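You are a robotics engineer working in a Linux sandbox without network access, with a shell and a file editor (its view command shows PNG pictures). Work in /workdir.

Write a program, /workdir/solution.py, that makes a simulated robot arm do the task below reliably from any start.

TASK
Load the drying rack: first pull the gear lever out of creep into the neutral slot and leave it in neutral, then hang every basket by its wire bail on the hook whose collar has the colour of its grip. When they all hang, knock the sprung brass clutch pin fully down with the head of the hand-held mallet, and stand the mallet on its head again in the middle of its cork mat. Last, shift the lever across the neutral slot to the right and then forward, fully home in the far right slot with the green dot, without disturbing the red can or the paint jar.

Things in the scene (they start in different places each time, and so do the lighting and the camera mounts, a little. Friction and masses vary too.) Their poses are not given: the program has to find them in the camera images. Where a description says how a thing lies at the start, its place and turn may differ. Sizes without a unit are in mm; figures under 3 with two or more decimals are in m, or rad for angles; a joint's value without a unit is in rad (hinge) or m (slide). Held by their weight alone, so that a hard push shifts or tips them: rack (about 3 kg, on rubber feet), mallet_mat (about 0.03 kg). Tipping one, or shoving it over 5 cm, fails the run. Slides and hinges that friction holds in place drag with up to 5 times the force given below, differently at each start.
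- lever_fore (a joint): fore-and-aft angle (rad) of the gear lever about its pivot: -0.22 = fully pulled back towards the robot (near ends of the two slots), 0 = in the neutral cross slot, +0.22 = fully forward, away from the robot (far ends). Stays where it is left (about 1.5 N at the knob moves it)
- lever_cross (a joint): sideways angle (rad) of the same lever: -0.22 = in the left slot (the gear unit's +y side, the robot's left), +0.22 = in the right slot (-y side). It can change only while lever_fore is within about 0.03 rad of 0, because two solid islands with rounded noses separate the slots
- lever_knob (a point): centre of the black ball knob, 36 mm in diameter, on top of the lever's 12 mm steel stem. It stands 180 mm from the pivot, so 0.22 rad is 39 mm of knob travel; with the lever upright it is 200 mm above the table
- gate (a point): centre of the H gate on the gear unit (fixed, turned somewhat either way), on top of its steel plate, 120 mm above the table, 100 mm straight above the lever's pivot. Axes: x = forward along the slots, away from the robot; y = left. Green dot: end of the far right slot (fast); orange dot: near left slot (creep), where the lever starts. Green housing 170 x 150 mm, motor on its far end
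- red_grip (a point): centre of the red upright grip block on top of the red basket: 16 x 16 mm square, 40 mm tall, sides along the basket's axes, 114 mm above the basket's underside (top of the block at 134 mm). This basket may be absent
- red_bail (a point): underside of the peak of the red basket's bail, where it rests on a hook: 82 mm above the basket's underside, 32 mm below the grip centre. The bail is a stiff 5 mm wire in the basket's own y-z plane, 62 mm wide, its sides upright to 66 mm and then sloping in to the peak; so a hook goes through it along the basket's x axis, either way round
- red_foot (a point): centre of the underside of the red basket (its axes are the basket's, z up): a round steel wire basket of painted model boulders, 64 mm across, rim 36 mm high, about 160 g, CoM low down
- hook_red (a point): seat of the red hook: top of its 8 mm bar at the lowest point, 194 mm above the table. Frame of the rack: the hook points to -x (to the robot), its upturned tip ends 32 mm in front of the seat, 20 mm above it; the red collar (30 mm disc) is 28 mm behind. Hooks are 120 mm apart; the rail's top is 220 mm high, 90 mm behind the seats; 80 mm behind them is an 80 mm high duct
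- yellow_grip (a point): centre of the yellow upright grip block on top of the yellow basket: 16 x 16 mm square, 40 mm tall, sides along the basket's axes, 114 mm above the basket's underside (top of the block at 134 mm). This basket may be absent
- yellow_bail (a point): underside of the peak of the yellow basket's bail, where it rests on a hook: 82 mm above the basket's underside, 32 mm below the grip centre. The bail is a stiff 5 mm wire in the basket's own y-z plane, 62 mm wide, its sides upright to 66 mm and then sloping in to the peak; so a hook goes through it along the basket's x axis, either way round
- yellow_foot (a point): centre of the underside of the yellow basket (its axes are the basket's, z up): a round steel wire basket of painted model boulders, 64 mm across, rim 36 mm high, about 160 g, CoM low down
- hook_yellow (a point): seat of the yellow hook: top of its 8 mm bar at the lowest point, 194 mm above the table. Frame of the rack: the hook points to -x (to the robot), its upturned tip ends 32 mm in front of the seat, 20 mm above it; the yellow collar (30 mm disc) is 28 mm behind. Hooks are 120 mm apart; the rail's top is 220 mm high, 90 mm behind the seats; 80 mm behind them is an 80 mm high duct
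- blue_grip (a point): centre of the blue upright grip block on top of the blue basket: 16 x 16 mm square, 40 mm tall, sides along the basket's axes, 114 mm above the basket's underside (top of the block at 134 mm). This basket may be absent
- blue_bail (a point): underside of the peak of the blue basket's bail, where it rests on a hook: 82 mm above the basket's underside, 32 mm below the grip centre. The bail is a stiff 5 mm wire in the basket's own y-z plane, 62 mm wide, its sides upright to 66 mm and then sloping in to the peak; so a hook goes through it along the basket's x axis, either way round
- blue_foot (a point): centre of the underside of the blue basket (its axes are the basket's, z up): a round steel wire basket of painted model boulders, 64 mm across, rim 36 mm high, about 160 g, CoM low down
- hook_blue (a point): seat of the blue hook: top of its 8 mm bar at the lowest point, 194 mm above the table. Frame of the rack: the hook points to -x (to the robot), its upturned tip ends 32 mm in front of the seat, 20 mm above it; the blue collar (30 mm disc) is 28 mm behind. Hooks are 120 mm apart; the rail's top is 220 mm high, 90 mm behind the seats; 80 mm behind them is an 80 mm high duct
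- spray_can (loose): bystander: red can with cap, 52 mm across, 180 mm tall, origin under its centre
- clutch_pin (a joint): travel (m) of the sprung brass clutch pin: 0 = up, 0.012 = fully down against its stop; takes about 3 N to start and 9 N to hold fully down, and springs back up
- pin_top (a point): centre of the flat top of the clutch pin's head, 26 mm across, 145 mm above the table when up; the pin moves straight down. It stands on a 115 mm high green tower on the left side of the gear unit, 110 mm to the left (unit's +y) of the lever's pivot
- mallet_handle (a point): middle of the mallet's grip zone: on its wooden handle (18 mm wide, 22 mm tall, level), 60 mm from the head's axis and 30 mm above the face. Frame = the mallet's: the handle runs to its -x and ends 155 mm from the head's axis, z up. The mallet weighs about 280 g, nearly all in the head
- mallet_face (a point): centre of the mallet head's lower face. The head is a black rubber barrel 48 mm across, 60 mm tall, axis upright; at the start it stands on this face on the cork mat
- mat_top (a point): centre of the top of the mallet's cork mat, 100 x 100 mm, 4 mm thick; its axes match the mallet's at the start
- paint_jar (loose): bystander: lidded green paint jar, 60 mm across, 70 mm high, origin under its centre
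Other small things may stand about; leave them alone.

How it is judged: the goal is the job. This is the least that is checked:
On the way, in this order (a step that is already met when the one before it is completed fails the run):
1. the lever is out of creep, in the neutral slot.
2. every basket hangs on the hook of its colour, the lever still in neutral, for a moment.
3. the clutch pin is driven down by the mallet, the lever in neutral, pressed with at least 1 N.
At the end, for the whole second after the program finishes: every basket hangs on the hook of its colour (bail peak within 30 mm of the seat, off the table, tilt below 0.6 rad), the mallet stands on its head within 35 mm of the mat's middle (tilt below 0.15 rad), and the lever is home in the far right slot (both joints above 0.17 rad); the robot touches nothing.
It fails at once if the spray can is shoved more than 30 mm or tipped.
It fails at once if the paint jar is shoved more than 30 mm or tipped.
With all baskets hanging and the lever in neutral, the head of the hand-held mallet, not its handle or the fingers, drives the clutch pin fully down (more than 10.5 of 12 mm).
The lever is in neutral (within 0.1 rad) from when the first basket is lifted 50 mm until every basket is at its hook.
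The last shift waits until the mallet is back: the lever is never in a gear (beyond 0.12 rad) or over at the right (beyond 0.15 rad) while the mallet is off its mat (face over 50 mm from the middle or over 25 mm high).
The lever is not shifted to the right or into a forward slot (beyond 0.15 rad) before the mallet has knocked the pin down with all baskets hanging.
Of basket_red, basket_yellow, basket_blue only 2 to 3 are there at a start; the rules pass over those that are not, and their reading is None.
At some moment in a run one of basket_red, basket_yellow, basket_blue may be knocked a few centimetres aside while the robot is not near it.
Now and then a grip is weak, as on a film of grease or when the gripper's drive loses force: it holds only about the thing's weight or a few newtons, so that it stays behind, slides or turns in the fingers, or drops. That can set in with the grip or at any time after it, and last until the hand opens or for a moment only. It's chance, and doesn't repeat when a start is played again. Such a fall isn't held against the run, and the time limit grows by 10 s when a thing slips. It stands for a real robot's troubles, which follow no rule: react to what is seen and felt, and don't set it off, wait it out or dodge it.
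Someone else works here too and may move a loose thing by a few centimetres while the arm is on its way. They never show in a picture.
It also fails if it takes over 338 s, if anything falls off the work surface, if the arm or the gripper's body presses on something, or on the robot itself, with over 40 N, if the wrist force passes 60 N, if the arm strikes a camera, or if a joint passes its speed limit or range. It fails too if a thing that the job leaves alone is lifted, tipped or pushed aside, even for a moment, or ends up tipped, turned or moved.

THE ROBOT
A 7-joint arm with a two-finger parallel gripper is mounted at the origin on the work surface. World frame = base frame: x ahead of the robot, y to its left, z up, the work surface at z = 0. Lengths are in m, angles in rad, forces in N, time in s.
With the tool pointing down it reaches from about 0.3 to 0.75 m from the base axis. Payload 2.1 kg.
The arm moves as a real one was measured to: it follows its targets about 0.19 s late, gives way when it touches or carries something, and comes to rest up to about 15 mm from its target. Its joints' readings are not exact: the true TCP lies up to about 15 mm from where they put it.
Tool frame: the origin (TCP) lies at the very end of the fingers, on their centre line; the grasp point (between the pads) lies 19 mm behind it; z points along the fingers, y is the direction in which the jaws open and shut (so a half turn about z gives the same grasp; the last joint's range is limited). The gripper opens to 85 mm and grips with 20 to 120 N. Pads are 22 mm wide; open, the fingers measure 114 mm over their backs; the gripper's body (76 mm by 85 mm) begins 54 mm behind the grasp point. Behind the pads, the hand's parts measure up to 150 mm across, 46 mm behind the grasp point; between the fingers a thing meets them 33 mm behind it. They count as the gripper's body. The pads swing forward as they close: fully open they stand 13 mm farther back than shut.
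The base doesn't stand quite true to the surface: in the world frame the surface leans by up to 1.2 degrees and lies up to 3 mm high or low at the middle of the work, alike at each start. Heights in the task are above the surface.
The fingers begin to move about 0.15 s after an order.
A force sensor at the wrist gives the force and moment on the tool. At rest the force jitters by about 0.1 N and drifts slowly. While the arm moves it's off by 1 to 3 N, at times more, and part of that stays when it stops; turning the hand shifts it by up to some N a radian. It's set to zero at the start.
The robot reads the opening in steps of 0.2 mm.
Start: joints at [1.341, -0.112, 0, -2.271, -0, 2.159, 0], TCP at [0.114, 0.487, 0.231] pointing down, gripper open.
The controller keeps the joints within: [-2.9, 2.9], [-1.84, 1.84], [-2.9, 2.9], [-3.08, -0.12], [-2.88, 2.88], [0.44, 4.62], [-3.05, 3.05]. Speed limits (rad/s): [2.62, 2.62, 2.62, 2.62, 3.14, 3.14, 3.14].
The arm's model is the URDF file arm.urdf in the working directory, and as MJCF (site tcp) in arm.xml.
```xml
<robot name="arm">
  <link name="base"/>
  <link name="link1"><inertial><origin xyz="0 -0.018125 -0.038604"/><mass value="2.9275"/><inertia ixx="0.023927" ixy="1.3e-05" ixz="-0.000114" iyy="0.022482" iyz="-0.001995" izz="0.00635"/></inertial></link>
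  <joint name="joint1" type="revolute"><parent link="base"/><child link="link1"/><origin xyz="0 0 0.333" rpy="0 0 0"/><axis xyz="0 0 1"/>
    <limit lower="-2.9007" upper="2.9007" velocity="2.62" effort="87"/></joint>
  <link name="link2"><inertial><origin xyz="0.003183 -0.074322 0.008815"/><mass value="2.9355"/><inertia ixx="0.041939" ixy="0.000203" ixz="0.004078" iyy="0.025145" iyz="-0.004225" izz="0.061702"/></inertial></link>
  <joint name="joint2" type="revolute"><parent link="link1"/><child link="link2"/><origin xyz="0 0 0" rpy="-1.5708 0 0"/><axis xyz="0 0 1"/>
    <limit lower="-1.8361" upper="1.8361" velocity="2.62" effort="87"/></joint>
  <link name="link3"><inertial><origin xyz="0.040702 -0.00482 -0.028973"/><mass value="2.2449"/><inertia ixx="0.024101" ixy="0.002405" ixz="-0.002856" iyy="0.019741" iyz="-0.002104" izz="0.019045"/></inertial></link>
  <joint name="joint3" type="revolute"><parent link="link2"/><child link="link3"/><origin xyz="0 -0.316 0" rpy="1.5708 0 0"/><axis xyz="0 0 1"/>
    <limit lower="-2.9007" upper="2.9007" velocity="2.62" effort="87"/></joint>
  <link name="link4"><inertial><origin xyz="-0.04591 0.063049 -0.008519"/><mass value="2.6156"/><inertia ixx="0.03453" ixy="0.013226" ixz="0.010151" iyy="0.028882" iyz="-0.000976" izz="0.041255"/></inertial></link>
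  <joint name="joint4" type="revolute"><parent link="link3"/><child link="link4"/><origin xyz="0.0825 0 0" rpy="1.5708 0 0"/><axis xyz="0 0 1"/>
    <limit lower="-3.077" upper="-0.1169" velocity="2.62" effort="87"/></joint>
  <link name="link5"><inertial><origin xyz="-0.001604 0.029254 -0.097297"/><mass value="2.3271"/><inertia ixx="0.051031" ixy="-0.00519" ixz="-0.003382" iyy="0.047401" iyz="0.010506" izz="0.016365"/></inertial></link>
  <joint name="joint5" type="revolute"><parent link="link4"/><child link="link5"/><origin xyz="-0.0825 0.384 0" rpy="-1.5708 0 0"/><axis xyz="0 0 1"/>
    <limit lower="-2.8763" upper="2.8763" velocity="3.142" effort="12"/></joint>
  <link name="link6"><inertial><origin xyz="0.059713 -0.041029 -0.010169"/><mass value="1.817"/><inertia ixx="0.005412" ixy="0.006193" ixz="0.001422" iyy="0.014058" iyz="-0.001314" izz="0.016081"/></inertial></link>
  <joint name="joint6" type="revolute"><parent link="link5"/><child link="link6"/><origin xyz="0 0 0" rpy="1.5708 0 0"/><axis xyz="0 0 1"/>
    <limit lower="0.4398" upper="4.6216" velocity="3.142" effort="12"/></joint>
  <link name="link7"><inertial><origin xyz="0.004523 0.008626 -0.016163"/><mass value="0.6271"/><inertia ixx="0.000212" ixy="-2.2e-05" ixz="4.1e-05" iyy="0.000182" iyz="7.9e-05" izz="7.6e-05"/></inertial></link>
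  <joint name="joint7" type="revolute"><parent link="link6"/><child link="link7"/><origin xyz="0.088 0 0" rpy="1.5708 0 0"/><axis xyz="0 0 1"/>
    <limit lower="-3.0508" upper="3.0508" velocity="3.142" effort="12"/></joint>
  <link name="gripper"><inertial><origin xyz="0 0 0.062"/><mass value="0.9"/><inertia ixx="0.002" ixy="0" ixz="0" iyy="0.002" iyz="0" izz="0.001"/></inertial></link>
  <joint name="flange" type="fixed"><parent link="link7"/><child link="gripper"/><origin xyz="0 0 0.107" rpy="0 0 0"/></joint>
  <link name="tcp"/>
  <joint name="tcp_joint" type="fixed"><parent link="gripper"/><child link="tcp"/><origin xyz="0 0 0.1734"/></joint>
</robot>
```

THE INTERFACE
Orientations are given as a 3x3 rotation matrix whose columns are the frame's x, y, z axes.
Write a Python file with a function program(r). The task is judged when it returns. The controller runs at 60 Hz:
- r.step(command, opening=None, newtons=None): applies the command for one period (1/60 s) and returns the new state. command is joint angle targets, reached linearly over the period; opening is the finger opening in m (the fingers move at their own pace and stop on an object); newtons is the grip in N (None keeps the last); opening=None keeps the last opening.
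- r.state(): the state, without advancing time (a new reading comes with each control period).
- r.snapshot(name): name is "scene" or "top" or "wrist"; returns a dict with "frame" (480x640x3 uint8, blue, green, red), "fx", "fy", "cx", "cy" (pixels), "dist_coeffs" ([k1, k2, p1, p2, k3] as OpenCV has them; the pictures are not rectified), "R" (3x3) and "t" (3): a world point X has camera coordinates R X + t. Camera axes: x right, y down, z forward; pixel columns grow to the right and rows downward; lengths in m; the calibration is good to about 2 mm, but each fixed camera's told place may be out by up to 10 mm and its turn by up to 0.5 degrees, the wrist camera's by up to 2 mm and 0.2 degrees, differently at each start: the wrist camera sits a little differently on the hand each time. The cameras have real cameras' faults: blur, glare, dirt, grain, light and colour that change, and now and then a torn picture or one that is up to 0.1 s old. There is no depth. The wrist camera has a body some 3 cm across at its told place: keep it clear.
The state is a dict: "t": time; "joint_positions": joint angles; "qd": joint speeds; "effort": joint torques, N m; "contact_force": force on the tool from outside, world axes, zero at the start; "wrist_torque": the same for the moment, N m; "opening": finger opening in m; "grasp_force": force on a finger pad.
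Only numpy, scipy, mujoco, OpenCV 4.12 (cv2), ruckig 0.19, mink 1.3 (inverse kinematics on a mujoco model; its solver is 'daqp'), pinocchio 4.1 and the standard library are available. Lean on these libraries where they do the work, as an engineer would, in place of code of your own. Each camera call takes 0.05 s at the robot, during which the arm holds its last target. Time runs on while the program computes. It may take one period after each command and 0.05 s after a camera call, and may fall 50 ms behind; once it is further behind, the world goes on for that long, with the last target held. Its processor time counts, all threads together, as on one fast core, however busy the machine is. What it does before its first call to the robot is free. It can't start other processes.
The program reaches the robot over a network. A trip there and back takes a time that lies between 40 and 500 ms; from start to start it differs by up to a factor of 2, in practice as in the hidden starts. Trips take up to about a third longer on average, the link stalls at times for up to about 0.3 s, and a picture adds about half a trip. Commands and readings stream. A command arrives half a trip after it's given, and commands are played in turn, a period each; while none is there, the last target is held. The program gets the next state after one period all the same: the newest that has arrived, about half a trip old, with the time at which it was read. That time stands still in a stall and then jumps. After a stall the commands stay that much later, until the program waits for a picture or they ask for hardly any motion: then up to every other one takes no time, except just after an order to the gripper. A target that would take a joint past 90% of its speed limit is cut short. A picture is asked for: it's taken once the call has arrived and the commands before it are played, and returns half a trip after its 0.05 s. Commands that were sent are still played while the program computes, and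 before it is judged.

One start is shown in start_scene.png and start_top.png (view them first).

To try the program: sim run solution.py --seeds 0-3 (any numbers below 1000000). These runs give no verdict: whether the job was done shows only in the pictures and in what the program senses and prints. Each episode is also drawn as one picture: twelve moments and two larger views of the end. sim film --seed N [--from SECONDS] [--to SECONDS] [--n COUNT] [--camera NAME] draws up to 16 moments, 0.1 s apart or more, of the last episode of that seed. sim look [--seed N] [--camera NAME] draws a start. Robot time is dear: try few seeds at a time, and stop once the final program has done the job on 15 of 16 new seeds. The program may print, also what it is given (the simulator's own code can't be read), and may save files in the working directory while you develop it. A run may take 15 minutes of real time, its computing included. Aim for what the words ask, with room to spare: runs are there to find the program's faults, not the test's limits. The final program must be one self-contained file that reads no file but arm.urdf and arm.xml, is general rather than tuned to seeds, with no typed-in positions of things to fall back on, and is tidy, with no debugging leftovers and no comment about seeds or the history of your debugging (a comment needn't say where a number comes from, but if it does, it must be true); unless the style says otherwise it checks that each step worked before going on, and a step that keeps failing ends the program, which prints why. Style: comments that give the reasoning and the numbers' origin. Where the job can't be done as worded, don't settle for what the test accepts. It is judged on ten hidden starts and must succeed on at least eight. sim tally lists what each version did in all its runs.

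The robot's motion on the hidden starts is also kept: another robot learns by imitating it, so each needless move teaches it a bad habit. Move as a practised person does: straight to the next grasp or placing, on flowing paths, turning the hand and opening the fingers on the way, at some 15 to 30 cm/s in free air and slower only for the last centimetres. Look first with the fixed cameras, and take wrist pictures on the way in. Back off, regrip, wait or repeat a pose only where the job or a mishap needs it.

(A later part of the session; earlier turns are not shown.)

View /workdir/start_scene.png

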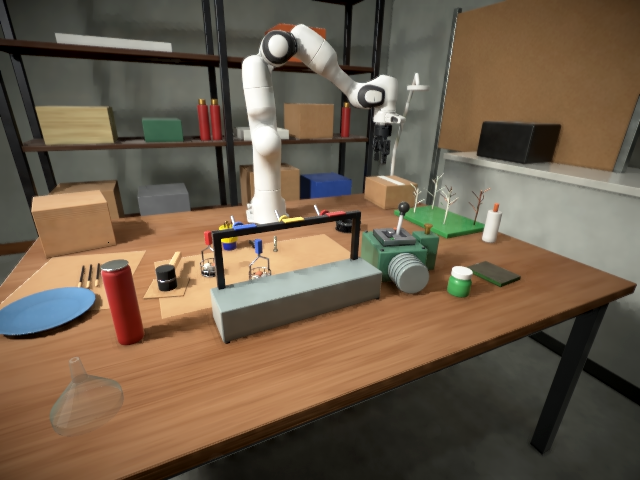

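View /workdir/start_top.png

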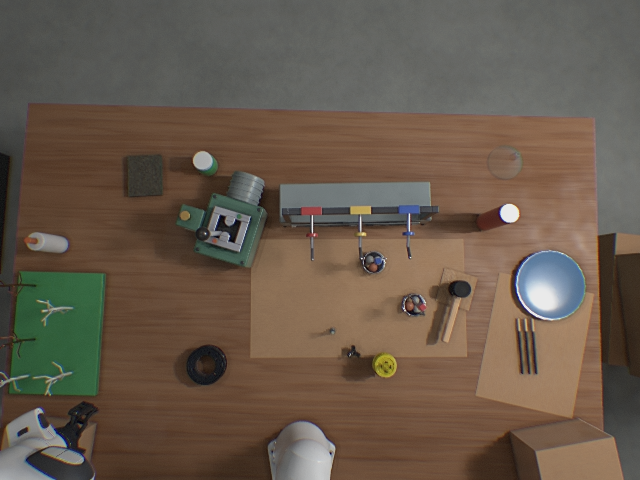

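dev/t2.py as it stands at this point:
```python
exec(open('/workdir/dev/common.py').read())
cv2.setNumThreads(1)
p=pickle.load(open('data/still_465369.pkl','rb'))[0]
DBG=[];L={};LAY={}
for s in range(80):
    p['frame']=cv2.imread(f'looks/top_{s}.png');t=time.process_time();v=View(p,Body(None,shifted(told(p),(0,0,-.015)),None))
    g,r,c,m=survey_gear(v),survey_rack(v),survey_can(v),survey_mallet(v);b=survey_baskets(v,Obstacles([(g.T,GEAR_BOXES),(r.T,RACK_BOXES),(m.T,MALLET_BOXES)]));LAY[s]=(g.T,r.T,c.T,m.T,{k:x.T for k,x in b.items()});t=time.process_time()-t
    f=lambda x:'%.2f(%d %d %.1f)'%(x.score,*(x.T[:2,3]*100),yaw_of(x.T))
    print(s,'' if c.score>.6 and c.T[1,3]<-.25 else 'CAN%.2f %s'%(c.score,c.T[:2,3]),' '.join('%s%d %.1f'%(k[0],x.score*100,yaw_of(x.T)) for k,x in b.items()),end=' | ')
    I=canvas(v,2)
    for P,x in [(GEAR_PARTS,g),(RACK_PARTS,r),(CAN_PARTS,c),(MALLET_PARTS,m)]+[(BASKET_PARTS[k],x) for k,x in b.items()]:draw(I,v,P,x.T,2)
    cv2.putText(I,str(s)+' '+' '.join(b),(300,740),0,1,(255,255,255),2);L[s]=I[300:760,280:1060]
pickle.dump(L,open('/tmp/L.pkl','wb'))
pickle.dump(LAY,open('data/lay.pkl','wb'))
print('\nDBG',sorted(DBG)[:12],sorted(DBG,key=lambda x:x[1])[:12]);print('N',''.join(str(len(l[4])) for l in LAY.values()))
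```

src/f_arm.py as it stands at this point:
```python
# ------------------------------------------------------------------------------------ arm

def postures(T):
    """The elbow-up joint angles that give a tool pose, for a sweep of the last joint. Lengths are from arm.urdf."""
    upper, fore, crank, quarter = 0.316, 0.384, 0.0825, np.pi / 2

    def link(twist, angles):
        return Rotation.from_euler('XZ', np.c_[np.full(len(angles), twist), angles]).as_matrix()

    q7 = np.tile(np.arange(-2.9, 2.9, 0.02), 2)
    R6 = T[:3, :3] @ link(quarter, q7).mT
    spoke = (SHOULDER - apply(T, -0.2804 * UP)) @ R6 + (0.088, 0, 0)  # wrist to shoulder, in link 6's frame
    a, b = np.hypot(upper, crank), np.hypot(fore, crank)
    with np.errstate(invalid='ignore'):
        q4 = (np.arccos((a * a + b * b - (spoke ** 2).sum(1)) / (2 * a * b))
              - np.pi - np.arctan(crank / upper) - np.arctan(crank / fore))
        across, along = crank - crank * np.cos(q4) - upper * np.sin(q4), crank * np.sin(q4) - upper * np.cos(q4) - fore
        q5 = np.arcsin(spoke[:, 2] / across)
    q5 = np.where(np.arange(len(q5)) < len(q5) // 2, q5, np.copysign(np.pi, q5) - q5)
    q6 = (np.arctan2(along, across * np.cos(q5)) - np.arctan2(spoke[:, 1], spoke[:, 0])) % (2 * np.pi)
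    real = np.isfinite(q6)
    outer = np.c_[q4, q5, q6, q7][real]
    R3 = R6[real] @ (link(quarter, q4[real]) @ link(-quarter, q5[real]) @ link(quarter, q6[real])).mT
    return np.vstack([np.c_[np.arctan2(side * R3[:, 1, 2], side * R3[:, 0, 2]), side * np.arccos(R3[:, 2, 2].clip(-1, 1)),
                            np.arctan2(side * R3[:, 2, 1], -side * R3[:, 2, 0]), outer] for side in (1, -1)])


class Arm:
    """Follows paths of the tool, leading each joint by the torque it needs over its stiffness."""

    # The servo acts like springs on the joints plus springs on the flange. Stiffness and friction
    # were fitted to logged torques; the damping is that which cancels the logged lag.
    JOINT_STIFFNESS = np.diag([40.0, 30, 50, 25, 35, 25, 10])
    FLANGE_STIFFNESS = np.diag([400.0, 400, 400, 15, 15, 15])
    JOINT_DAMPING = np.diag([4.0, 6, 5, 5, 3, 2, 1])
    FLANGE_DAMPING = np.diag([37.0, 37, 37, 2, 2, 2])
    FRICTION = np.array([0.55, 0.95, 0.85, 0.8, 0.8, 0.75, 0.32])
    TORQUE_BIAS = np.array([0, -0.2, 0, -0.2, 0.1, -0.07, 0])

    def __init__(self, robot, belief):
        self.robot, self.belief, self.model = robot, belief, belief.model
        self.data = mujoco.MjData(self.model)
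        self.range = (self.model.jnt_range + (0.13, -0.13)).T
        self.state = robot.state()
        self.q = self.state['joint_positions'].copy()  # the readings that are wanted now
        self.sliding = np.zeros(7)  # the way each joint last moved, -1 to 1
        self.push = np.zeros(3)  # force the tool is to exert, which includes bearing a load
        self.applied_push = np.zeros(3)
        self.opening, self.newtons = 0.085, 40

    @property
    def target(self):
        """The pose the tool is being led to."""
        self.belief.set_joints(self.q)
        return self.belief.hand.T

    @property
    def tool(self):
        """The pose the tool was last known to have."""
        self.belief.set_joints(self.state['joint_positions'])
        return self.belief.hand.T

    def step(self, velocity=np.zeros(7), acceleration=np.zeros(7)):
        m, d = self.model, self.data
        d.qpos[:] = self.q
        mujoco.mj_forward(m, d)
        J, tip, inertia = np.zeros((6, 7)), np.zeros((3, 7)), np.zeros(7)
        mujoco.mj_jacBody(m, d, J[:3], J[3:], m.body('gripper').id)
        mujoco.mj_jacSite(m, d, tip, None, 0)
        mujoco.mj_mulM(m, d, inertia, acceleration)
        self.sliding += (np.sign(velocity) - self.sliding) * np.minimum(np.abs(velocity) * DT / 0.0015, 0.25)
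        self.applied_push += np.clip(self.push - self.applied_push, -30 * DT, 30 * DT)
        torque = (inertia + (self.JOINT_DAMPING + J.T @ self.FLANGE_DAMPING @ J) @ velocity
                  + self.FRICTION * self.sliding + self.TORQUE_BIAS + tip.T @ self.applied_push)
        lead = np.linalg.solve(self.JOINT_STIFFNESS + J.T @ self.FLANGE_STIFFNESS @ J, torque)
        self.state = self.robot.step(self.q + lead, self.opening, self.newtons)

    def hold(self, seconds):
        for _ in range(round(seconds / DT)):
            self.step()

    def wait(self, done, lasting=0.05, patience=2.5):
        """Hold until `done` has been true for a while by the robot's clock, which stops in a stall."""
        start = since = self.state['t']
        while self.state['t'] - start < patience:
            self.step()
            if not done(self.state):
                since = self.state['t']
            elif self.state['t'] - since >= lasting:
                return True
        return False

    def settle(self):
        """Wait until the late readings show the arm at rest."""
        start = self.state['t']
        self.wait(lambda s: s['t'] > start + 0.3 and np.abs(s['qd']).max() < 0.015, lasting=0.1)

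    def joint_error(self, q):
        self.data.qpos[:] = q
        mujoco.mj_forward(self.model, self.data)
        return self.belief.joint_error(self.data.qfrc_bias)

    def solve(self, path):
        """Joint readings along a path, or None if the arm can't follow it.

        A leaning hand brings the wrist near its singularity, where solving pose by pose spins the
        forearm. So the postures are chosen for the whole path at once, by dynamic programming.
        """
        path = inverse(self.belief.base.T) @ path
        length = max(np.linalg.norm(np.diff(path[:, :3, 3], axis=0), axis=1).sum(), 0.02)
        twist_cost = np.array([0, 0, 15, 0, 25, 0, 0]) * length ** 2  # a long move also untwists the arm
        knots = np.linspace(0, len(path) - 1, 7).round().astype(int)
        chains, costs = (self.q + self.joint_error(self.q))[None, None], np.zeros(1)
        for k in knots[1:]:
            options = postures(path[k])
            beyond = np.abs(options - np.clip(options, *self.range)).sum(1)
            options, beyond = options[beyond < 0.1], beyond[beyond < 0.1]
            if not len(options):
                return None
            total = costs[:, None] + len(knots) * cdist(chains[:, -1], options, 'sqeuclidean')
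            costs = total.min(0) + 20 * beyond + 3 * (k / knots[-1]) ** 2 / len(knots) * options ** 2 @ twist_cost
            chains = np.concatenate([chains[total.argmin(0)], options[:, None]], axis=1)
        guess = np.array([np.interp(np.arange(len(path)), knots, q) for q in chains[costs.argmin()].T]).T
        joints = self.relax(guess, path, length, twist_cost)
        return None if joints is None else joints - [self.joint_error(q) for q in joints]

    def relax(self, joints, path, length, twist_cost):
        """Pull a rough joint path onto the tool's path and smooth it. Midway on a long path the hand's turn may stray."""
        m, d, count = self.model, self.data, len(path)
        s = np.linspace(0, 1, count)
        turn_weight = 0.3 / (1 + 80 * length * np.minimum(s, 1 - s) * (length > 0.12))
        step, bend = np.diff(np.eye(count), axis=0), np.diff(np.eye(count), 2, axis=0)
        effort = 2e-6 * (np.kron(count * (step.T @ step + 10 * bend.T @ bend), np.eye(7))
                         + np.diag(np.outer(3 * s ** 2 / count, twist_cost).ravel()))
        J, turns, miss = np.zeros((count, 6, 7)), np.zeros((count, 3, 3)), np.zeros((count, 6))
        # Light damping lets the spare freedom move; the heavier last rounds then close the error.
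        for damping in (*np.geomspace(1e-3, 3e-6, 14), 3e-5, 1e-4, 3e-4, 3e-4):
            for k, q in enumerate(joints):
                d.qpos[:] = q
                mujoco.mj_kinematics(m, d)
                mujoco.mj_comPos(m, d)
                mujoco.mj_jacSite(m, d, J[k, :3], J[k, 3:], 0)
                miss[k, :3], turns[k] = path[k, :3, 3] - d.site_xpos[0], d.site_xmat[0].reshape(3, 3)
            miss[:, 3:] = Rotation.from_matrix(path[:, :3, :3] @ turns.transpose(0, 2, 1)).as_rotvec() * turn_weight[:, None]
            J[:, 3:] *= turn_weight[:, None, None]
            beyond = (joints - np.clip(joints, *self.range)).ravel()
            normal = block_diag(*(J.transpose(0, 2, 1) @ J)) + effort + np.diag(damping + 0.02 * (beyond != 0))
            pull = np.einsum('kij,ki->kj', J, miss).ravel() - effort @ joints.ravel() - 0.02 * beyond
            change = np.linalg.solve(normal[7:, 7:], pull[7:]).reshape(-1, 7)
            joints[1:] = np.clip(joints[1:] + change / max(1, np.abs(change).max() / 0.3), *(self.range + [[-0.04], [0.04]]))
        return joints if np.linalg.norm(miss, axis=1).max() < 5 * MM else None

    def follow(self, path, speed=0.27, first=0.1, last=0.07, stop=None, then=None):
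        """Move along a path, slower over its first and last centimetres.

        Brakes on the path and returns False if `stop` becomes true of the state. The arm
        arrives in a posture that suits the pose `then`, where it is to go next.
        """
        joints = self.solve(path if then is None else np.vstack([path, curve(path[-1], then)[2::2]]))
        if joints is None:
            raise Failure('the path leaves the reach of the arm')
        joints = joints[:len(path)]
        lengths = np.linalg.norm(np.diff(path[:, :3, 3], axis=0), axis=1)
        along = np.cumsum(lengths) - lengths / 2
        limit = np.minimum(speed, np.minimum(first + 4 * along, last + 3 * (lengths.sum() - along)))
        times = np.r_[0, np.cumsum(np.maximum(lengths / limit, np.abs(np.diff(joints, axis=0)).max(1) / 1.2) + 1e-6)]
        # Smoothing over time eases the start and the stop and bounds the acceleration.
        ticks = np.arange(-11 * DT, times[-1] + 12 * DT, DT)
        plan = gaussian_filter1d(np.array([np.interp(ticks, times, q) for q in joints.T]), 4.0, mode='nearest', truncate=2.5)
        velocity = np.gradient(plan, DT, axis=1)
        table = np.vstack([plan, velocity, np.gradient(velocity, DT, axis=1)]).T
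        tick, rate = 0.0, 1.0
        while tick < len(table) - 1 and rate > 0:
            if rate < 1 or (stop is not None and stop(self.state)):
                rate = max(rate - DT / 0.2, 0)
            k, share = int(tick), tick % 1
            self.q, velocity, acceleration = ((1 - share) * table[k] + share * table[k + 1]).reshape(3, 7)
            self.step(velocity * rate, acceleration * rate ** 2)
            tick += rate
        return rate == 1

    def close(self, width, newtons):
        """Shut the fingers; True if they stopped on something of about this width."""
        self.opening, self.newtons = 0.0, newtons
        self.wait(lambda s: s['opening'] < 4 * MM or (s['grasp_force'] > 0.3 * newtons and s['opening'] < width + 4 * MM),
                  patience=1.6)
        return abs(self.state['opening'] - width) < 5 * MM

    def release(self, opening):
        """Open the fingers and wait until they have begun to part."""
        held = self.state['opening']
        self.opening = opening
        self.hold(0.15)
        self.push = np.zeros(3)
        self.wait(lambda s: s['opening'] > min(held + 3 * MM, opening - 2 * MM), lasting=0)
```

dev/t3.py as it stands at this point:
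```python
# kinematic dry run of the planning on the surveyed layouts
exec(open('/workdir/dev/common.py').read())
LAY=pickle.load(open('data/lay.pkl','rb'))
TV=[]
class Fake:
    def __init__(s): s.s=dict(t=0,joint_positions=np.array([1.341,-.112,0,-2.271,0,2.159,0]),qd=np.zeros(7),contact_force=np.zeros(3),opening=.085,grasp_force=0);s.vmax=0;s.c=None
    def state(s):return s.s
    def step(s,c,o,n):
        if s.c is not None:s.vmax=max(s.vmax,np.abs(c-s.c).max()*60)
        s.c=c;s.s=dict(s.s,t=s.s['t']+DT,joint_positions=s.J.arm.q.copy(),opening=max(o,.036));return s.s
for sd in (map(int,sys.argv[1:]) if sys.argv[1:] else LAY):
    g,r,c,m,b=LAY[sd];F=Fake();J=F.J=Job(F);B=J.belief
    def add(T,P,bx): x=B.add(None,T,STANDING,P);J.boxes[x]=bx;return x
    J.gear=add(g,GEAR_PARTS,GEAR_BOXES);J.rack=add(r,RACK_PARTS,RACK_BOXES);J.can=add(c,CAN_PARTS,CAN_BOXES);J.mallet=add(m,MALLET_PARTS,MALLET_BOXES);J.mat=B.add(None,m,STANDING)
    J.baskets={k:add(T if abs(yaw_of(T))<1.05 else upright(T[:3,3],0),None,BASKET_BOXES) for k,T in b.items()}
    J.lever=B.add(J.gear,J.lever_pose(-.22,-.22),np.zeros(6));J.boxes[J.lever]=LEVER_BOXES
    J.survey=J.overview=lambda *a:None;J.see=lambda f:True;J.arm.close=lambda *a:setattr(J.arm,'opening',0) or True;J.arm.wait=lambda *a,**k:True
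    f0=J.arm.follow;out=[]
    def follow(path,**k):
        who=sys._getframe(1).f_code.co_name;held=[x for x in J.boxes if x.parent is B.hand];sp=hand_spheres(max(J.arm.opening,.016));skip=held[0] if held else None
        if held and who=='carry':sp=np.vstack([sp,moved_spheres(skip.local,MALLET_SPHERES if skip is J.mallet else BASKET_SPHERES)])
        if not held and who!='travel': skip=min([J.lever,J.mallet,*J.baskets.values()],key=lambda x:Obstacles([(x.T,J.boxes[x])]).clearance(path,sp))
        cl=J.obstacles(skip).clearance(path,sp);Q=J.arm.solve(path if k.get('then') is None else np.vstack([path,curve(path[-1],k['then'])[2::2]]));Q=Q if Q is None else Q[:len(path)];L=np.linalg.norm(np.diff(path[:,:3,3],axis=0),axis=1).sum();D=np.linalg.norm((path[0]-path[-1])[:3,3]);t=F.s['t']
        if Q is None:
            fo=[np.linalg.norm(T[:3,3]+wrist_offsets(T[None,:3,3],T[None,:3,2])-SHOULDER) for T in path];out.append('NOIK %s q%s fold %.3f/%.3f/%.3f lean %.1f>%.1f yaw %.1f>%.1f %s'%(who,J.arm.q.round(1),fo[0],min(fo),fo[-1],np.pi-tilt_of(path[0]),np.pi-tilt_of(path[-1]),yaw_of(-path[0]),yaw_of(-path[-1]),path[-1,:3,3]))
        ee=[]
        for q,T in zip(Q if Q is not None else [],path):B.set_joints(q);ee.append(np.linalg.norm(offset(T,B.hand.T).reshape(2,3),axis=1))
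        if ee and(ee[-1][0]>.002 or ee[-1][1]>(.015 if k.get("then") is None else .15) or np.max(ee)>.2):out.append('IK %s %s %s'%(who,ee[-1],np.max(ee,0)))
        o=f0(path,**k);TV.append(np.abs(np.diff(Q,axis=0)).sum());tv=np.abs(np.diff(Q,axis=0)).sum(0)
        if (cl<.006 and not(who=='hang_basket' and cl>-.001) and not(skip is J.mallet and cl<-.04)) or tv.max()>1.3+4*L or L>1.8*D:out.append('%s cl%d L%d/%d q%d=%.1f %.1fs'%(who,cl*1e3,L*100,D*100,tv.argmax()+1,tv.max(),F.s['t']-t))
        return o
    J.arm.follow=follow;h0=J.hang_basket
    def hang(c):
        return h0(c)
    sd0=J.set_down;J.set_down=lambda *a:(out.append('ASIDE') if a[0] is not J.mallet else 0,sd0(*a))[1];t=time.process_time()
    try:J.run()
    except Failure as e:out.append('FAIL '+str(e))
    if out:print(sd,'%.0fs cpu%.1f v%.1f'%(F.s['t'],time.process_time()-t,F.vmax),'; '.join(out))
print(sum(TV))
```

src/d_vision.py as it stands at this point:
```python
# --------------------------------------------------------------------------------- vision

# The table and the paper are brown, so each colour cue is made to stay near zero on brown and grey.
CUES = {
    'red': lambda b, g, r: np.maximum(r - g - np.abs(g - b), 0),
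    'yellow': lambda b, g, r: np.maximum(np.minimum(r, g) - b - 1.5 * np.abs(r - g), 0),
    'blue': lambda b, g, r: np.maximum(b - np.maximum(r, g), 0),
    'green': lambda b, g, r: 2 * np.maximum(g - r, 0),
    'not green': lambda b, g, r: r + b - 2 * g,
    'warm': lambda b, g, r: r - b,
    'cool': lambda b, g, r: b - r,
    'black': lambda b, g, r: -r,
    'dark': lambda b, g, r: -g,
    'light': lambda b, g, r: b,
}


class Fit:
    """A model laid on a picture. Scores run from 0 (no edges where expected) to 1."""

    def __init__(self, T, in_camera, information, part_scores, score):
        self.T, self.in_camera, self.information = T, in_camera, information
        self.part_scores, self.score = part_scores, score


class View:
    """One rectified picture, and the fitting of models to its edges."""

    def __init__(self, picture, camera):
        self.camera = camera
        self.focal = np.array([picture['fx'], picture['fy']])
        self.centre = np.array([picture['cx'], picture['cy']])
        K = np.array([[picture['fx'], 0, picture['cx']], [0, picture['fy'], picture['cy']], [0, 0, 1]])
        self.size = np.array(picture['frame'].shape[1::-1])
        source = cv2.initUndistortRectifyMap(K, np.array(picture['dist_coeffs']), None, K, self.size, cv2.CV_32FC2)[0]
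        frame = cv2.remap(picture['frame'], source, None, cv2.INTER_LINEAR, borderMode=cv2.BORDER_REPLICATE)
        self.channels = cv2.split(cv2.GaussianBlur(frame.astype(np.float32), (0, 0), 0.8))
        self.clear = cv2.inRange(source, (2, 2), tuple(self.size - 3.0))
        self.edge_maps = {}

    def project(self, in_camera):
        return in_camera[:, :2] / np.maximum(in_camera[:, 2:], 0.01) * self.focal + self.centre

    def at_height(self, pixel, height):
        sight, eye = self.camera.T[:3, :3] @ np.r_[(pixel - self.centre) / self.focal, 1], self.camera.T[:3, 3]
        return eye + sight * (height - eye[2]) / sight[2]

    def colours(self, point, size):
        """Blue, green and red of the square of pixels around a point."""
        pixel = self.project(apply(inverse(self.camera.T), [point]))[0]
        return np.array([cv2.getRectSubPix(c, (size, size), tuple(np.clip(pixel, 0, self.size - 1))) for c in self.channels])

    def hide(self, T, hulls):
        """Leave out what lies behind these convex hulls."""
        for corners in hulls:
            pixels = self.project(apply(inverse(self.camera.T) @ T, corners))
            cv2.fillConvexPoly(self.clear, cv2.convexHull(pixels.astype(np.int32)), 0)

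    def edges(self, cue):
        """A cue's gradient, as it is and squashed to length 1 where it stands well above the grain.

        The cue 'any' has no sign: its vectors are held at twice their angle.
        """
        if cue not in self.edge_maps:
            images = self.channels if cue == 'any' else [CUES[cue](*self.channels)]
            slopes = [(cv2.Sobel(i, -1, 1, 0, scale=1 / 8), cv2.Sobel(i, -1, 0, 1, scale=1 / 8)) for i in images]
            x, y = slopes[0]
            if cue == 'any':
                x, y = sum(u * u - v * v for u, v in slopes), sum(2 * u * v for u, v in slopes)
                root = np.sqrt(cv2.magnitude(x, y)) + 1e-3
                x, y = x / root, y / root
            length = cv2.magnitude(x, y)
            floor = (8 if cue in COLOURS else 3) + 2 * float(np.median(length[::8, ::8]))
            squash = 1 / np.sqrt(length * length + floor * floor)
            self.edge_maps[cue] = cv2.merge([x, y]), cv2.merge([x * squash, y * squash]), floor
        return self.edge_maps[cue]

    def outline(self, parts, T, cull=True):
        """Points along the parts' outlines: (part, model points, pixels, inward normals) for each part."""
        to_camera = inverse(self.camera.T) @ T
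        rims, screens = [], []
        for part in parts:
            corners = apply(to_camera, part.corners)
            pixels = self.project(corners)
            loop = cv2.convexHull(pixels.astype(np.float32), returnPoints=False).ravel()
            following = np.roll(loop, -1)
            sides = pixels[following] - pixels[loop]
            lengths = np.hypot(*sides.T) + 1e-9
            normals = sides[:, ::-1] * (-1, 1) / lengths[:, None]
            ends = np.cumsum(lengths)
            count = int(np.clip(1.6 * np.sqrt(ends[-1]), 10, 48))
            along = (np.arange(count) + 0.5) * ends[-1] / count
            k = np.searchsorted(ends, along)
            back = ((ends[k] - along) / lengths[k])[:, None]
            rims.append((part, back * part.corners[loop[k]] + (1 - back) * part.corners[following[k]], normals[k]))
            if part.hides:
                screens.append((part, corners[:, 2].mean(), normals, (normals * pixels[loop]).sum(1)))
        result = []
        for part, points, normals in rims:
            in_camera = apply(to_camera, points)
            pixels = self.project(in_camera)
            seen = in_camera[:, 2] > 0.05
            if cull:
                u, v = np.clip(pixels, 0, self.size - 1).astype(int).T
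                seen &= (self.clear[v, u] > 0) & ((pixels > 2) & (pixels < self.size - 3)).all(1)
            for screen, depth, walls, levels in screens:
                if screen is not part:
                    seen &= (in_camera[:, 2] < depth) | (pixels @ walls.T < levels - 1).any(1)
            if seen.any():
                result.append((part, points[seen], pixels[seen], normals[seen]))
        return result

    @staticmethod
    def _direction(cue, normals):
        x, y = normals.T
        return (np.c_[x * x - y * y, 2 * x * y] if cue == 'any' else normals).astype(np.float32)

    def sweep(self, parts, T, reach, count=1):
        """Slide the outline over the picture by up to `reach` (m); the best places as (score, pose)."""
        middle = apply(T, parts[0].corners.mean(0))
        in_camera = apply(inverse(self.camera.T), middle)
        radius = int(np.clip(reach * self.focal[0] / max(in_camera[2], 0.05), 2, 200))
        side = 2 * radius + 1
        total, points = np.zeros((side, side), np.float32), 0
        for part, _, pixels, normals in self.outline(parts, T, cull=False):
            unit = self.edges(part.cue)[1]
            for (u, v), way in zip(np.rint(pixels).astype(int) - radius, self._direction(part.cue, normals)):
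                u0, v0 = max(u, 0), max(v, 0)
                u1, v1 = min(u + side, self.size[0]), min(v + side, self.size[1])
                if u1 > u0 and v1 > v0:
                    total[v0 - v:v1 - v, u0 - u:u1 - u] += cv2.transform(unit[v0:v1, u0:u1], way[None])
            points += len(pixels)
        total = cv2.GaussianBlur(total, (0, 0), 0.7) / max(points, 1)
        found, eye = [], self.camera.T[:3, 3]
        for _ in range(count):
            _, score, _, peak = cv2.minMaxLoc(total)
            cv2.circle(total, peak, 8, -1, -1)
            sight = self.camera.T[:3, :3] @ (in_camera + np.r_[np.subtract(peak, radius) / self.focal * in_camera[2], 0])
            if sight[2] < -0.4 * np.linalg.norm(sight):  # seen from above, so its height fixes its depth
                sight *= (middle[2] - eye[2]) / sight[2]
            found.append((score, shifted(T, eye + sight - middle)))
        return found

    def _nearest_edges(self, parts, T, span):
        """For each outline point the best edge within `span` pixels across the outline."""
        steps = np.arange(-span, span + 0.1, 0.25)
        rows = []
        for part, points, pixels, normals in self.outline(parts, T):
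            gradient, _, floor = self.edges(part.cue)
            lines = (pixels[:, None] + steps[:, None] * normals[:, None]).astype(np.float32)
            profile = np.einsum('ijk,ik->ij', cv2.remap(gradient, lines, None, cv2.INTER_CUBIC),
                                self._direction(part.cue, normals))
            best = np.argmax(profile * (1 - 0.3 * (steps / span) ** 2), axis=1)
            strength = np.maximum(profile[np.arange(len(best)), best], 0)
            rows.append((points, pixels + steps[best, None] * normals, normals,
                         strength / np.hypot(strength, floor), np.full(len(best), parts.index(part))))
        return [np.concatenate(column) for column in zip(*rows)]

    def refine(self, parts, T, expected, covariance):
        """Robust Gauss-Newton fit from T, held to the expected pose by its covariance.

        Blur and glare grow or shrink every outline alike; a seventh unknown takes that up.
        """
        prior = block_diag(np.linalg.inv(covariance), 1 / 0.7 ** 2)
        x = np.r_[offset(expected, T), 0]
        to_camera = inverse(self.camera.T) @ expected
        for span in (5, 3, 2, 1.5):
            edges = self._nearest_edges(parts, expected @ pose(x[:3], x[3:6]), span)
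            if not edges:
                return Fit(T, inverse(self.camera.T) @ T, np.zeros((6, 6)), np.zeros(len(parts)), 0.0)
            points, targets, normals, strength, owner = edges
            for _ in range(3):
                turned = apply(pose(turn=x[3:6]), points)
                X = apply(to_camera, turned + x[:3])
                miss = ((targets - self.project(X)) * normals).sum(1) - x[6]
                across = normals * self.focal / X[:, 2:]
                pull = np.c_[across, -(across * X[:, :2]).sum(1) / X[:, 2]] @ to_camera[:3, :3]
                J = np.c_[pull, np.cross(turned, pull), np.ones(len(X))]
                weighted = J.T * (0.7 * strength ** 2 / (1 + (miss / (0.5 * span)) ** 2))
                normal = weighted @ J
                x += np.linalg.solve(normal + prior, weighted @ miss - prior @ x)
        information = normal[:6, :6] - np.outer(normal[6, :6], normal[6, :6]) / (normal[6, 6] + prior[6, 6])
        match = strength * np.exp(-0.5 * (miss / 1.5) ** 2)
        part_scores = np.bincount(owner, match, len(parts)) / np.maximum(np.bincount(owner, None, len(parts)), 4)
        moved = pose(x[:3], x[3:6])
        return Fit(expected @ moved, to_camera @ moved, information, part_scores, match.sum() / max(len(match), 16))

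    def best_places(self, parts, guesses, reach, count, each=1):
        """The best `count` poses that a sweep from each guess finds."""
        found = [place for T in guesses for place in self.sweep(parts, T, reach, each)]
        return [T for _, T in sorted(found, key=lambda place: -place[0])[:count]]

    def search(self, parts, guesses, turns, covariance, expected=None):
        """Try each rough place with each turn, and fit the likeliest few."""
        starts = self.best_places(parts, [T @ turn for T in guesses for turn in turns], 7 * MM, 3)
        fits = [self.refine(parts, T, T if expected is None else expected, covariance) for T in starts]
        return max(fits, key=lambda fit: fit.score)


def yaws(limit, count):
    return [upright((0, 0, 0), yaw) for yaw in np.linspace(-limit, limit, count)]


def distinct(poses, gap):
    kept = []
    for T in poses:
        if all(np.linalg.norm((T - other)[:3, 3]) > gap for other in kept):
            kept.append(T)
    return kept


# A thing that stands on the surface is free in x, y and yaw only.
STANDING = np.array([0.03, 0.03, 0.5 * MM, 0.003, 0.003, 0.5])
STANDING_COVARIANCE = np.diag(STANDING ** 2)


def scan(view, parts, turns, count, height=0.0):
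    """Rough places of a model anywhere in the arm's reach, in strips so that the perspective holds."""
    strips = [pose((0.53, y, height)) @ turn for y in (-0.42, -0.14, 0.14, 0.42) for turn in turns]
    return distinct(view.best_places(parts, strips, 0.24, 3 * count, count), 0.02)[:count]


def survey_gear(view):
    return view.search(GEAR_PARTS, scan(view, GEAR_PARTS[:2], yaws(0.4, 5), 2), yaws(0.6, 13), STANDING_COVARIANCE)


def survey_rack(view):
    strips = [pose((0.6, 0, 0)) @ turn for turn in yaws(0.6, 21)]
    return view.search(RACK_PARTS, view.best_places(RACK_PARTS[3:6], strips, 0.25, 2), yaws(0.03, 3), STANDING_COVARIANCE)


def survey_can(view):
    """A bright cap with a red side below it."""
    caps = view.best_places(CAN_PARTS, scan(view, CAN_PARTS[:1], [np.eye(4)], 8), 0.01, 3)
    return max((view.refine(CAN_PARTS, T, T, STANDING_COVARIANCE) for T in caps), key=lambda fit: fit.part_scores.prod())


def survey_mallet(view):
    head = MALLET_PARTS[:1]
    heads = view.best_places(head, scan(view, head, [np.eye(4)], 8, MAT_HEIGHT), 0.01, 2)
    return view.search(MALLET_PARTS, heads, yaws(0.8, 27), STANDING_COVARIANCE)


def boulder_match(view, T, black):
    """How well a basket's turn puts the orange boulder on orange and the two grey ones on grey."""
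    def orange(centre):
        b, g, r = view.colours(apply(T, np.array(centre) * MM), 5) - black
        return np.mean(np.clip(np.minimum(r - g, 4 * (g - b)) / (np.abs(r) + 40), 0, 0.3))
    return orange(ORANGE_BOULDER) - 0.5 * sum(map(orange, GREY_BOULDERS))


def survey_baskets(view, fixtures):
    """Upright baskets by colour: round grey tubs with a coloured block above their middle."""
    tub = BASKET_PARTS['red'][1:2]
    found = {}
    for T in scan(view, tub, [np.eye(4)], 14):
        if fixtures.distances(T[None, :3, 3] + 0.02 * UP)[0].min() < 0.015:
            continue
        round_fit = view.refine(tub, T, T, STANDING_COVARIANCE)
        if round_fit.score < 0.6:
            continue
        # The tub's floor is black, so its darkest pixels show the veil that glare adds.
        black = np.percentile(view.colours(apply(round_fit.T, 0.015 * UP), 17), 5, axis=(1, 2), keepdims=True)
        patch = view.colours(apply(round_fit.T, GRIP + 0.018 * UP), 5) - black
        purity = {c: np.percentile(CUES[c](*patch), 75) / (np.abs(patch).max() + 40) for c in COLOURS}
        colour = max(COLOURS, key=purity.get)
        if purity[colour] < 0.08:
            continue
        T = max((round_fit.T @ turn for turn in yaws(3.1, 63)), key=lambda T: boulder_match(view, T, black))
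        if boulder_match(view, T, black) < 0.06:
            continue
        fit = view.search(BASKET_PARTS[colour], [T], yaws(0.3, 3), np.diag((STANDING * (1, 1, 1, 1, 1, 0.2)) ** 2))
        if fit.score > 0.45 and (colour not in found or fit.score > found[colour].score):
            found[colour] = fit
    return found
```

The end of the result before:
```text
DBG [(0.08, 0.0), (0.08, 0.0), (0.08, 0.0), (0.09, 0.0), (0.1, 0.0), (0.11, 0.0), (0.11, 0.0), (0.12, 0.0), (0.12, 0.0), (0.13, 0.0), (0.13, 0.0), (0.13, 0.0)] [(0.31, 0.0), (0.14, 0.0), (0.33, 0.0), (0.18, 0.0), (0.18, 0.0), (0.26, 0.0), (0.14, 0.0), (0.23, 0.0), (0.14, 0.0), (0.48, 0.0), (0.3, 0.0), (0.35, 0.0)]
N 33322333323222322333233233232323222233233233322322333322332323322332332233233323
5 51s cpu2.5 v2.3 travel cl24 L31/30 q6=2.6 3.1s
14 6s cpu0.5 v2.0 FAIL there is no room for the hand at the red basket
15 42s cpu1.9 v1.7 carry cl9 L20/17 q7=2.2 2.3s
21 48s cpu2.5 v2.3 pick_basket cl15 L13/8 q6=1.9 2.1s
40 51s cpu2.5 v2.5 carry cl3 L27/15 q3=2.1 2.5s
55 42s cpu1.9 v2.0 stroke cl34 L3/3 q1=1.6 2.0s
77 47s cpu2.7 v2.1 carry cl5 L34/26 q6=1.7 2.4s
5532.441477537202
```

```bash
cd /workdir; export OMP_NUM_THREADS=1; python - <<'E'
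f='src/f_arm.py';s=open(f).read()
s=s.replace("""        guess = np.array([np.interp(np.arange(len(path)), knots, q) for q in chains[costs.argmin()].T]).T
        joints = self.relax(guess, path, length, twist_cost)
        return None if joints is None else joints - [self.joint_error(q) for q in joints]
""","""        guesses = [np.array([np.interp(np.arange(len(path)), knots, q) for q in chains[costs.argmin()].T]).T]
        if length < 0.12:  # the sweep of postures can be too coarse for a short move
            guesses.append(np.tile(chains[0, 0], (len(path), 1)))
        effort, joints = min((self.relax(guess, path, length, twist_cost) for guess in guesses), key=lambda r: r[0])
        return joints - [self.joint_error(q) for q in joints] if np.isfinite(effort) else None
""").replace("""        return joints if np.linalg.norm(miss, axis=1).max() < 5 * MM else None
""","""        return joints.ravel() @ effort @ joints.ravel() if np.linalg.norm(miss, axis=1).max() < 6 * MM else np.inf, joints
""").replace('''and smooth it. Midway on a long path the hand's turn may stray."""''','''and smooth it; returns (effort, joints).

        Midway on a long path the hand's turn may stray a little.
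        """''')
open(f,'w').write(s)
exec(open('/workdir/dev/common.py').read())
L=pickle.load(open('data/lay.pkl','rb'))
two=[3,4,9,11,12,13,14,15,16,20,23,26,28,30,32,33,34,35,38,41,45,46,48,49,54,55,58,60,63,64,67,70,71,74,78]
for s,l in L.items():
    if len(l[4])!=3-(s in two):print(s,l[2][:2,3],{k:T[:2,3] for k,T in l[4].items()})
print(np.round(np.sort([yaw_of(T) for l in L.values() for T in l[4].values()]),1)[[0,1,2,3,4,-5,-4,-3,-2,-1]])
E
python dev/t3.py | cut -c1-220
```

```text
14 [ 0.592 -0.441] {'blue': array([ 0.525, -0.054]), 'yellow': array([ 0.59, -0.19]), 'red': array([0.366, 0.54 ])}
[-1.2 -1.2 -1.1 -1.  -1.   1.   1.   1.   1.   1.2]
0 27s cpu2.3 v2.3 NOIK carry q[ 0.2  1.2 -1.2 -1.8 -1.9  4.3  1.7] fold 0.423/0.254/0.441 lean 0.0>0.0 yaw -0.0>0.4 [0.297 0.412 0.186]; FAIL the path leaves the reach of the arm
5 49s cpu3.0 v2.3 travel cl24 L31/30 q7=2.7 3.2s
14 6s cpu0.6 v1.9 FAIL there is no room for the hand at the red basket
15 42s cpu2.5 v1.7 carry cl9 L20/17 q7=2.3 2.4s
21 48s cpu2.9 v2.3 pick_basket cl15 L13/8 q6=1.9 2.1s
40 50s cpu3.0 v2.4 carry cl3 L27/15 q3=2.1 2.5s
77 47s cpu3.3 v2.1 carry cl5 L34/26 q6=1.7 2.4s
4987.789195836929
```

```bash
cd /workdir; export OMP_NUM_THREADS=1; sed -i 's/\[0\].min() < 0.015/[0].min() < 0.025/' src/d_vision.py; python dev/t2.py > /tmp/t2.txt; tail -1 /tmp/t2.txt
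python - <<'E'
s=open('/workdir/dev/t3.py').read()
s=s.replace("        return o\n","        if Q[:,1].max()>1.0 or np.abs(Q[:,4]).max()>2.2:out.append('POST %s %s'%(who,np.abs(Q).max(0).round(1)))\n        return o\n")
open('/workdir/dev/t3.py','w').write(s)
E
sed -i 's/\[0, 0, 15, 0, 25, 0, 0\]) \* length \*\* 2/[0, 0, 40, 0, 120, 0, 0]) * min(length, 0.3) ** 2/' src/f_arm.py;  python dev/t3.py | cut -c1-220
```

```text
N 33322333323222222333233233232323222233233233322322333322332323322332332233233323
5 49s cpu3.0 v2.3 travel cl24 L31/30 q7=2.8 3.2s
15 41s cpu2.4 v1.7 carry cl9 L20/17 q3=2.4 2.5s
21 48s cpu3.0 v2.3 pick_basket cl15 L13/8 q6=1.9 2.1s
40 50s cpu2.9 v2.1 carry cl2 L27/15 q3=2.0 2.5s
41 20s cpu1.6 v2.1 POST carry [1.6 1.1 1.9 2.8 1.6 4.5 1.9]; POST hang_basket [0.9 1.3 1.9 2.3 1.6 4.5 1.9]; POST hang_basket [0.9 1.3 1.8 2.4 1.2 4.5 1.6]; POST travel [0.9 1.2 1.8 2.5 1.8 4.5 1.6]; POST pick_basket [0.
77 47s cpu3.2 v1.8 carry cl5 L34/26 q6=1.7 2.4s
5010.159229515967
```

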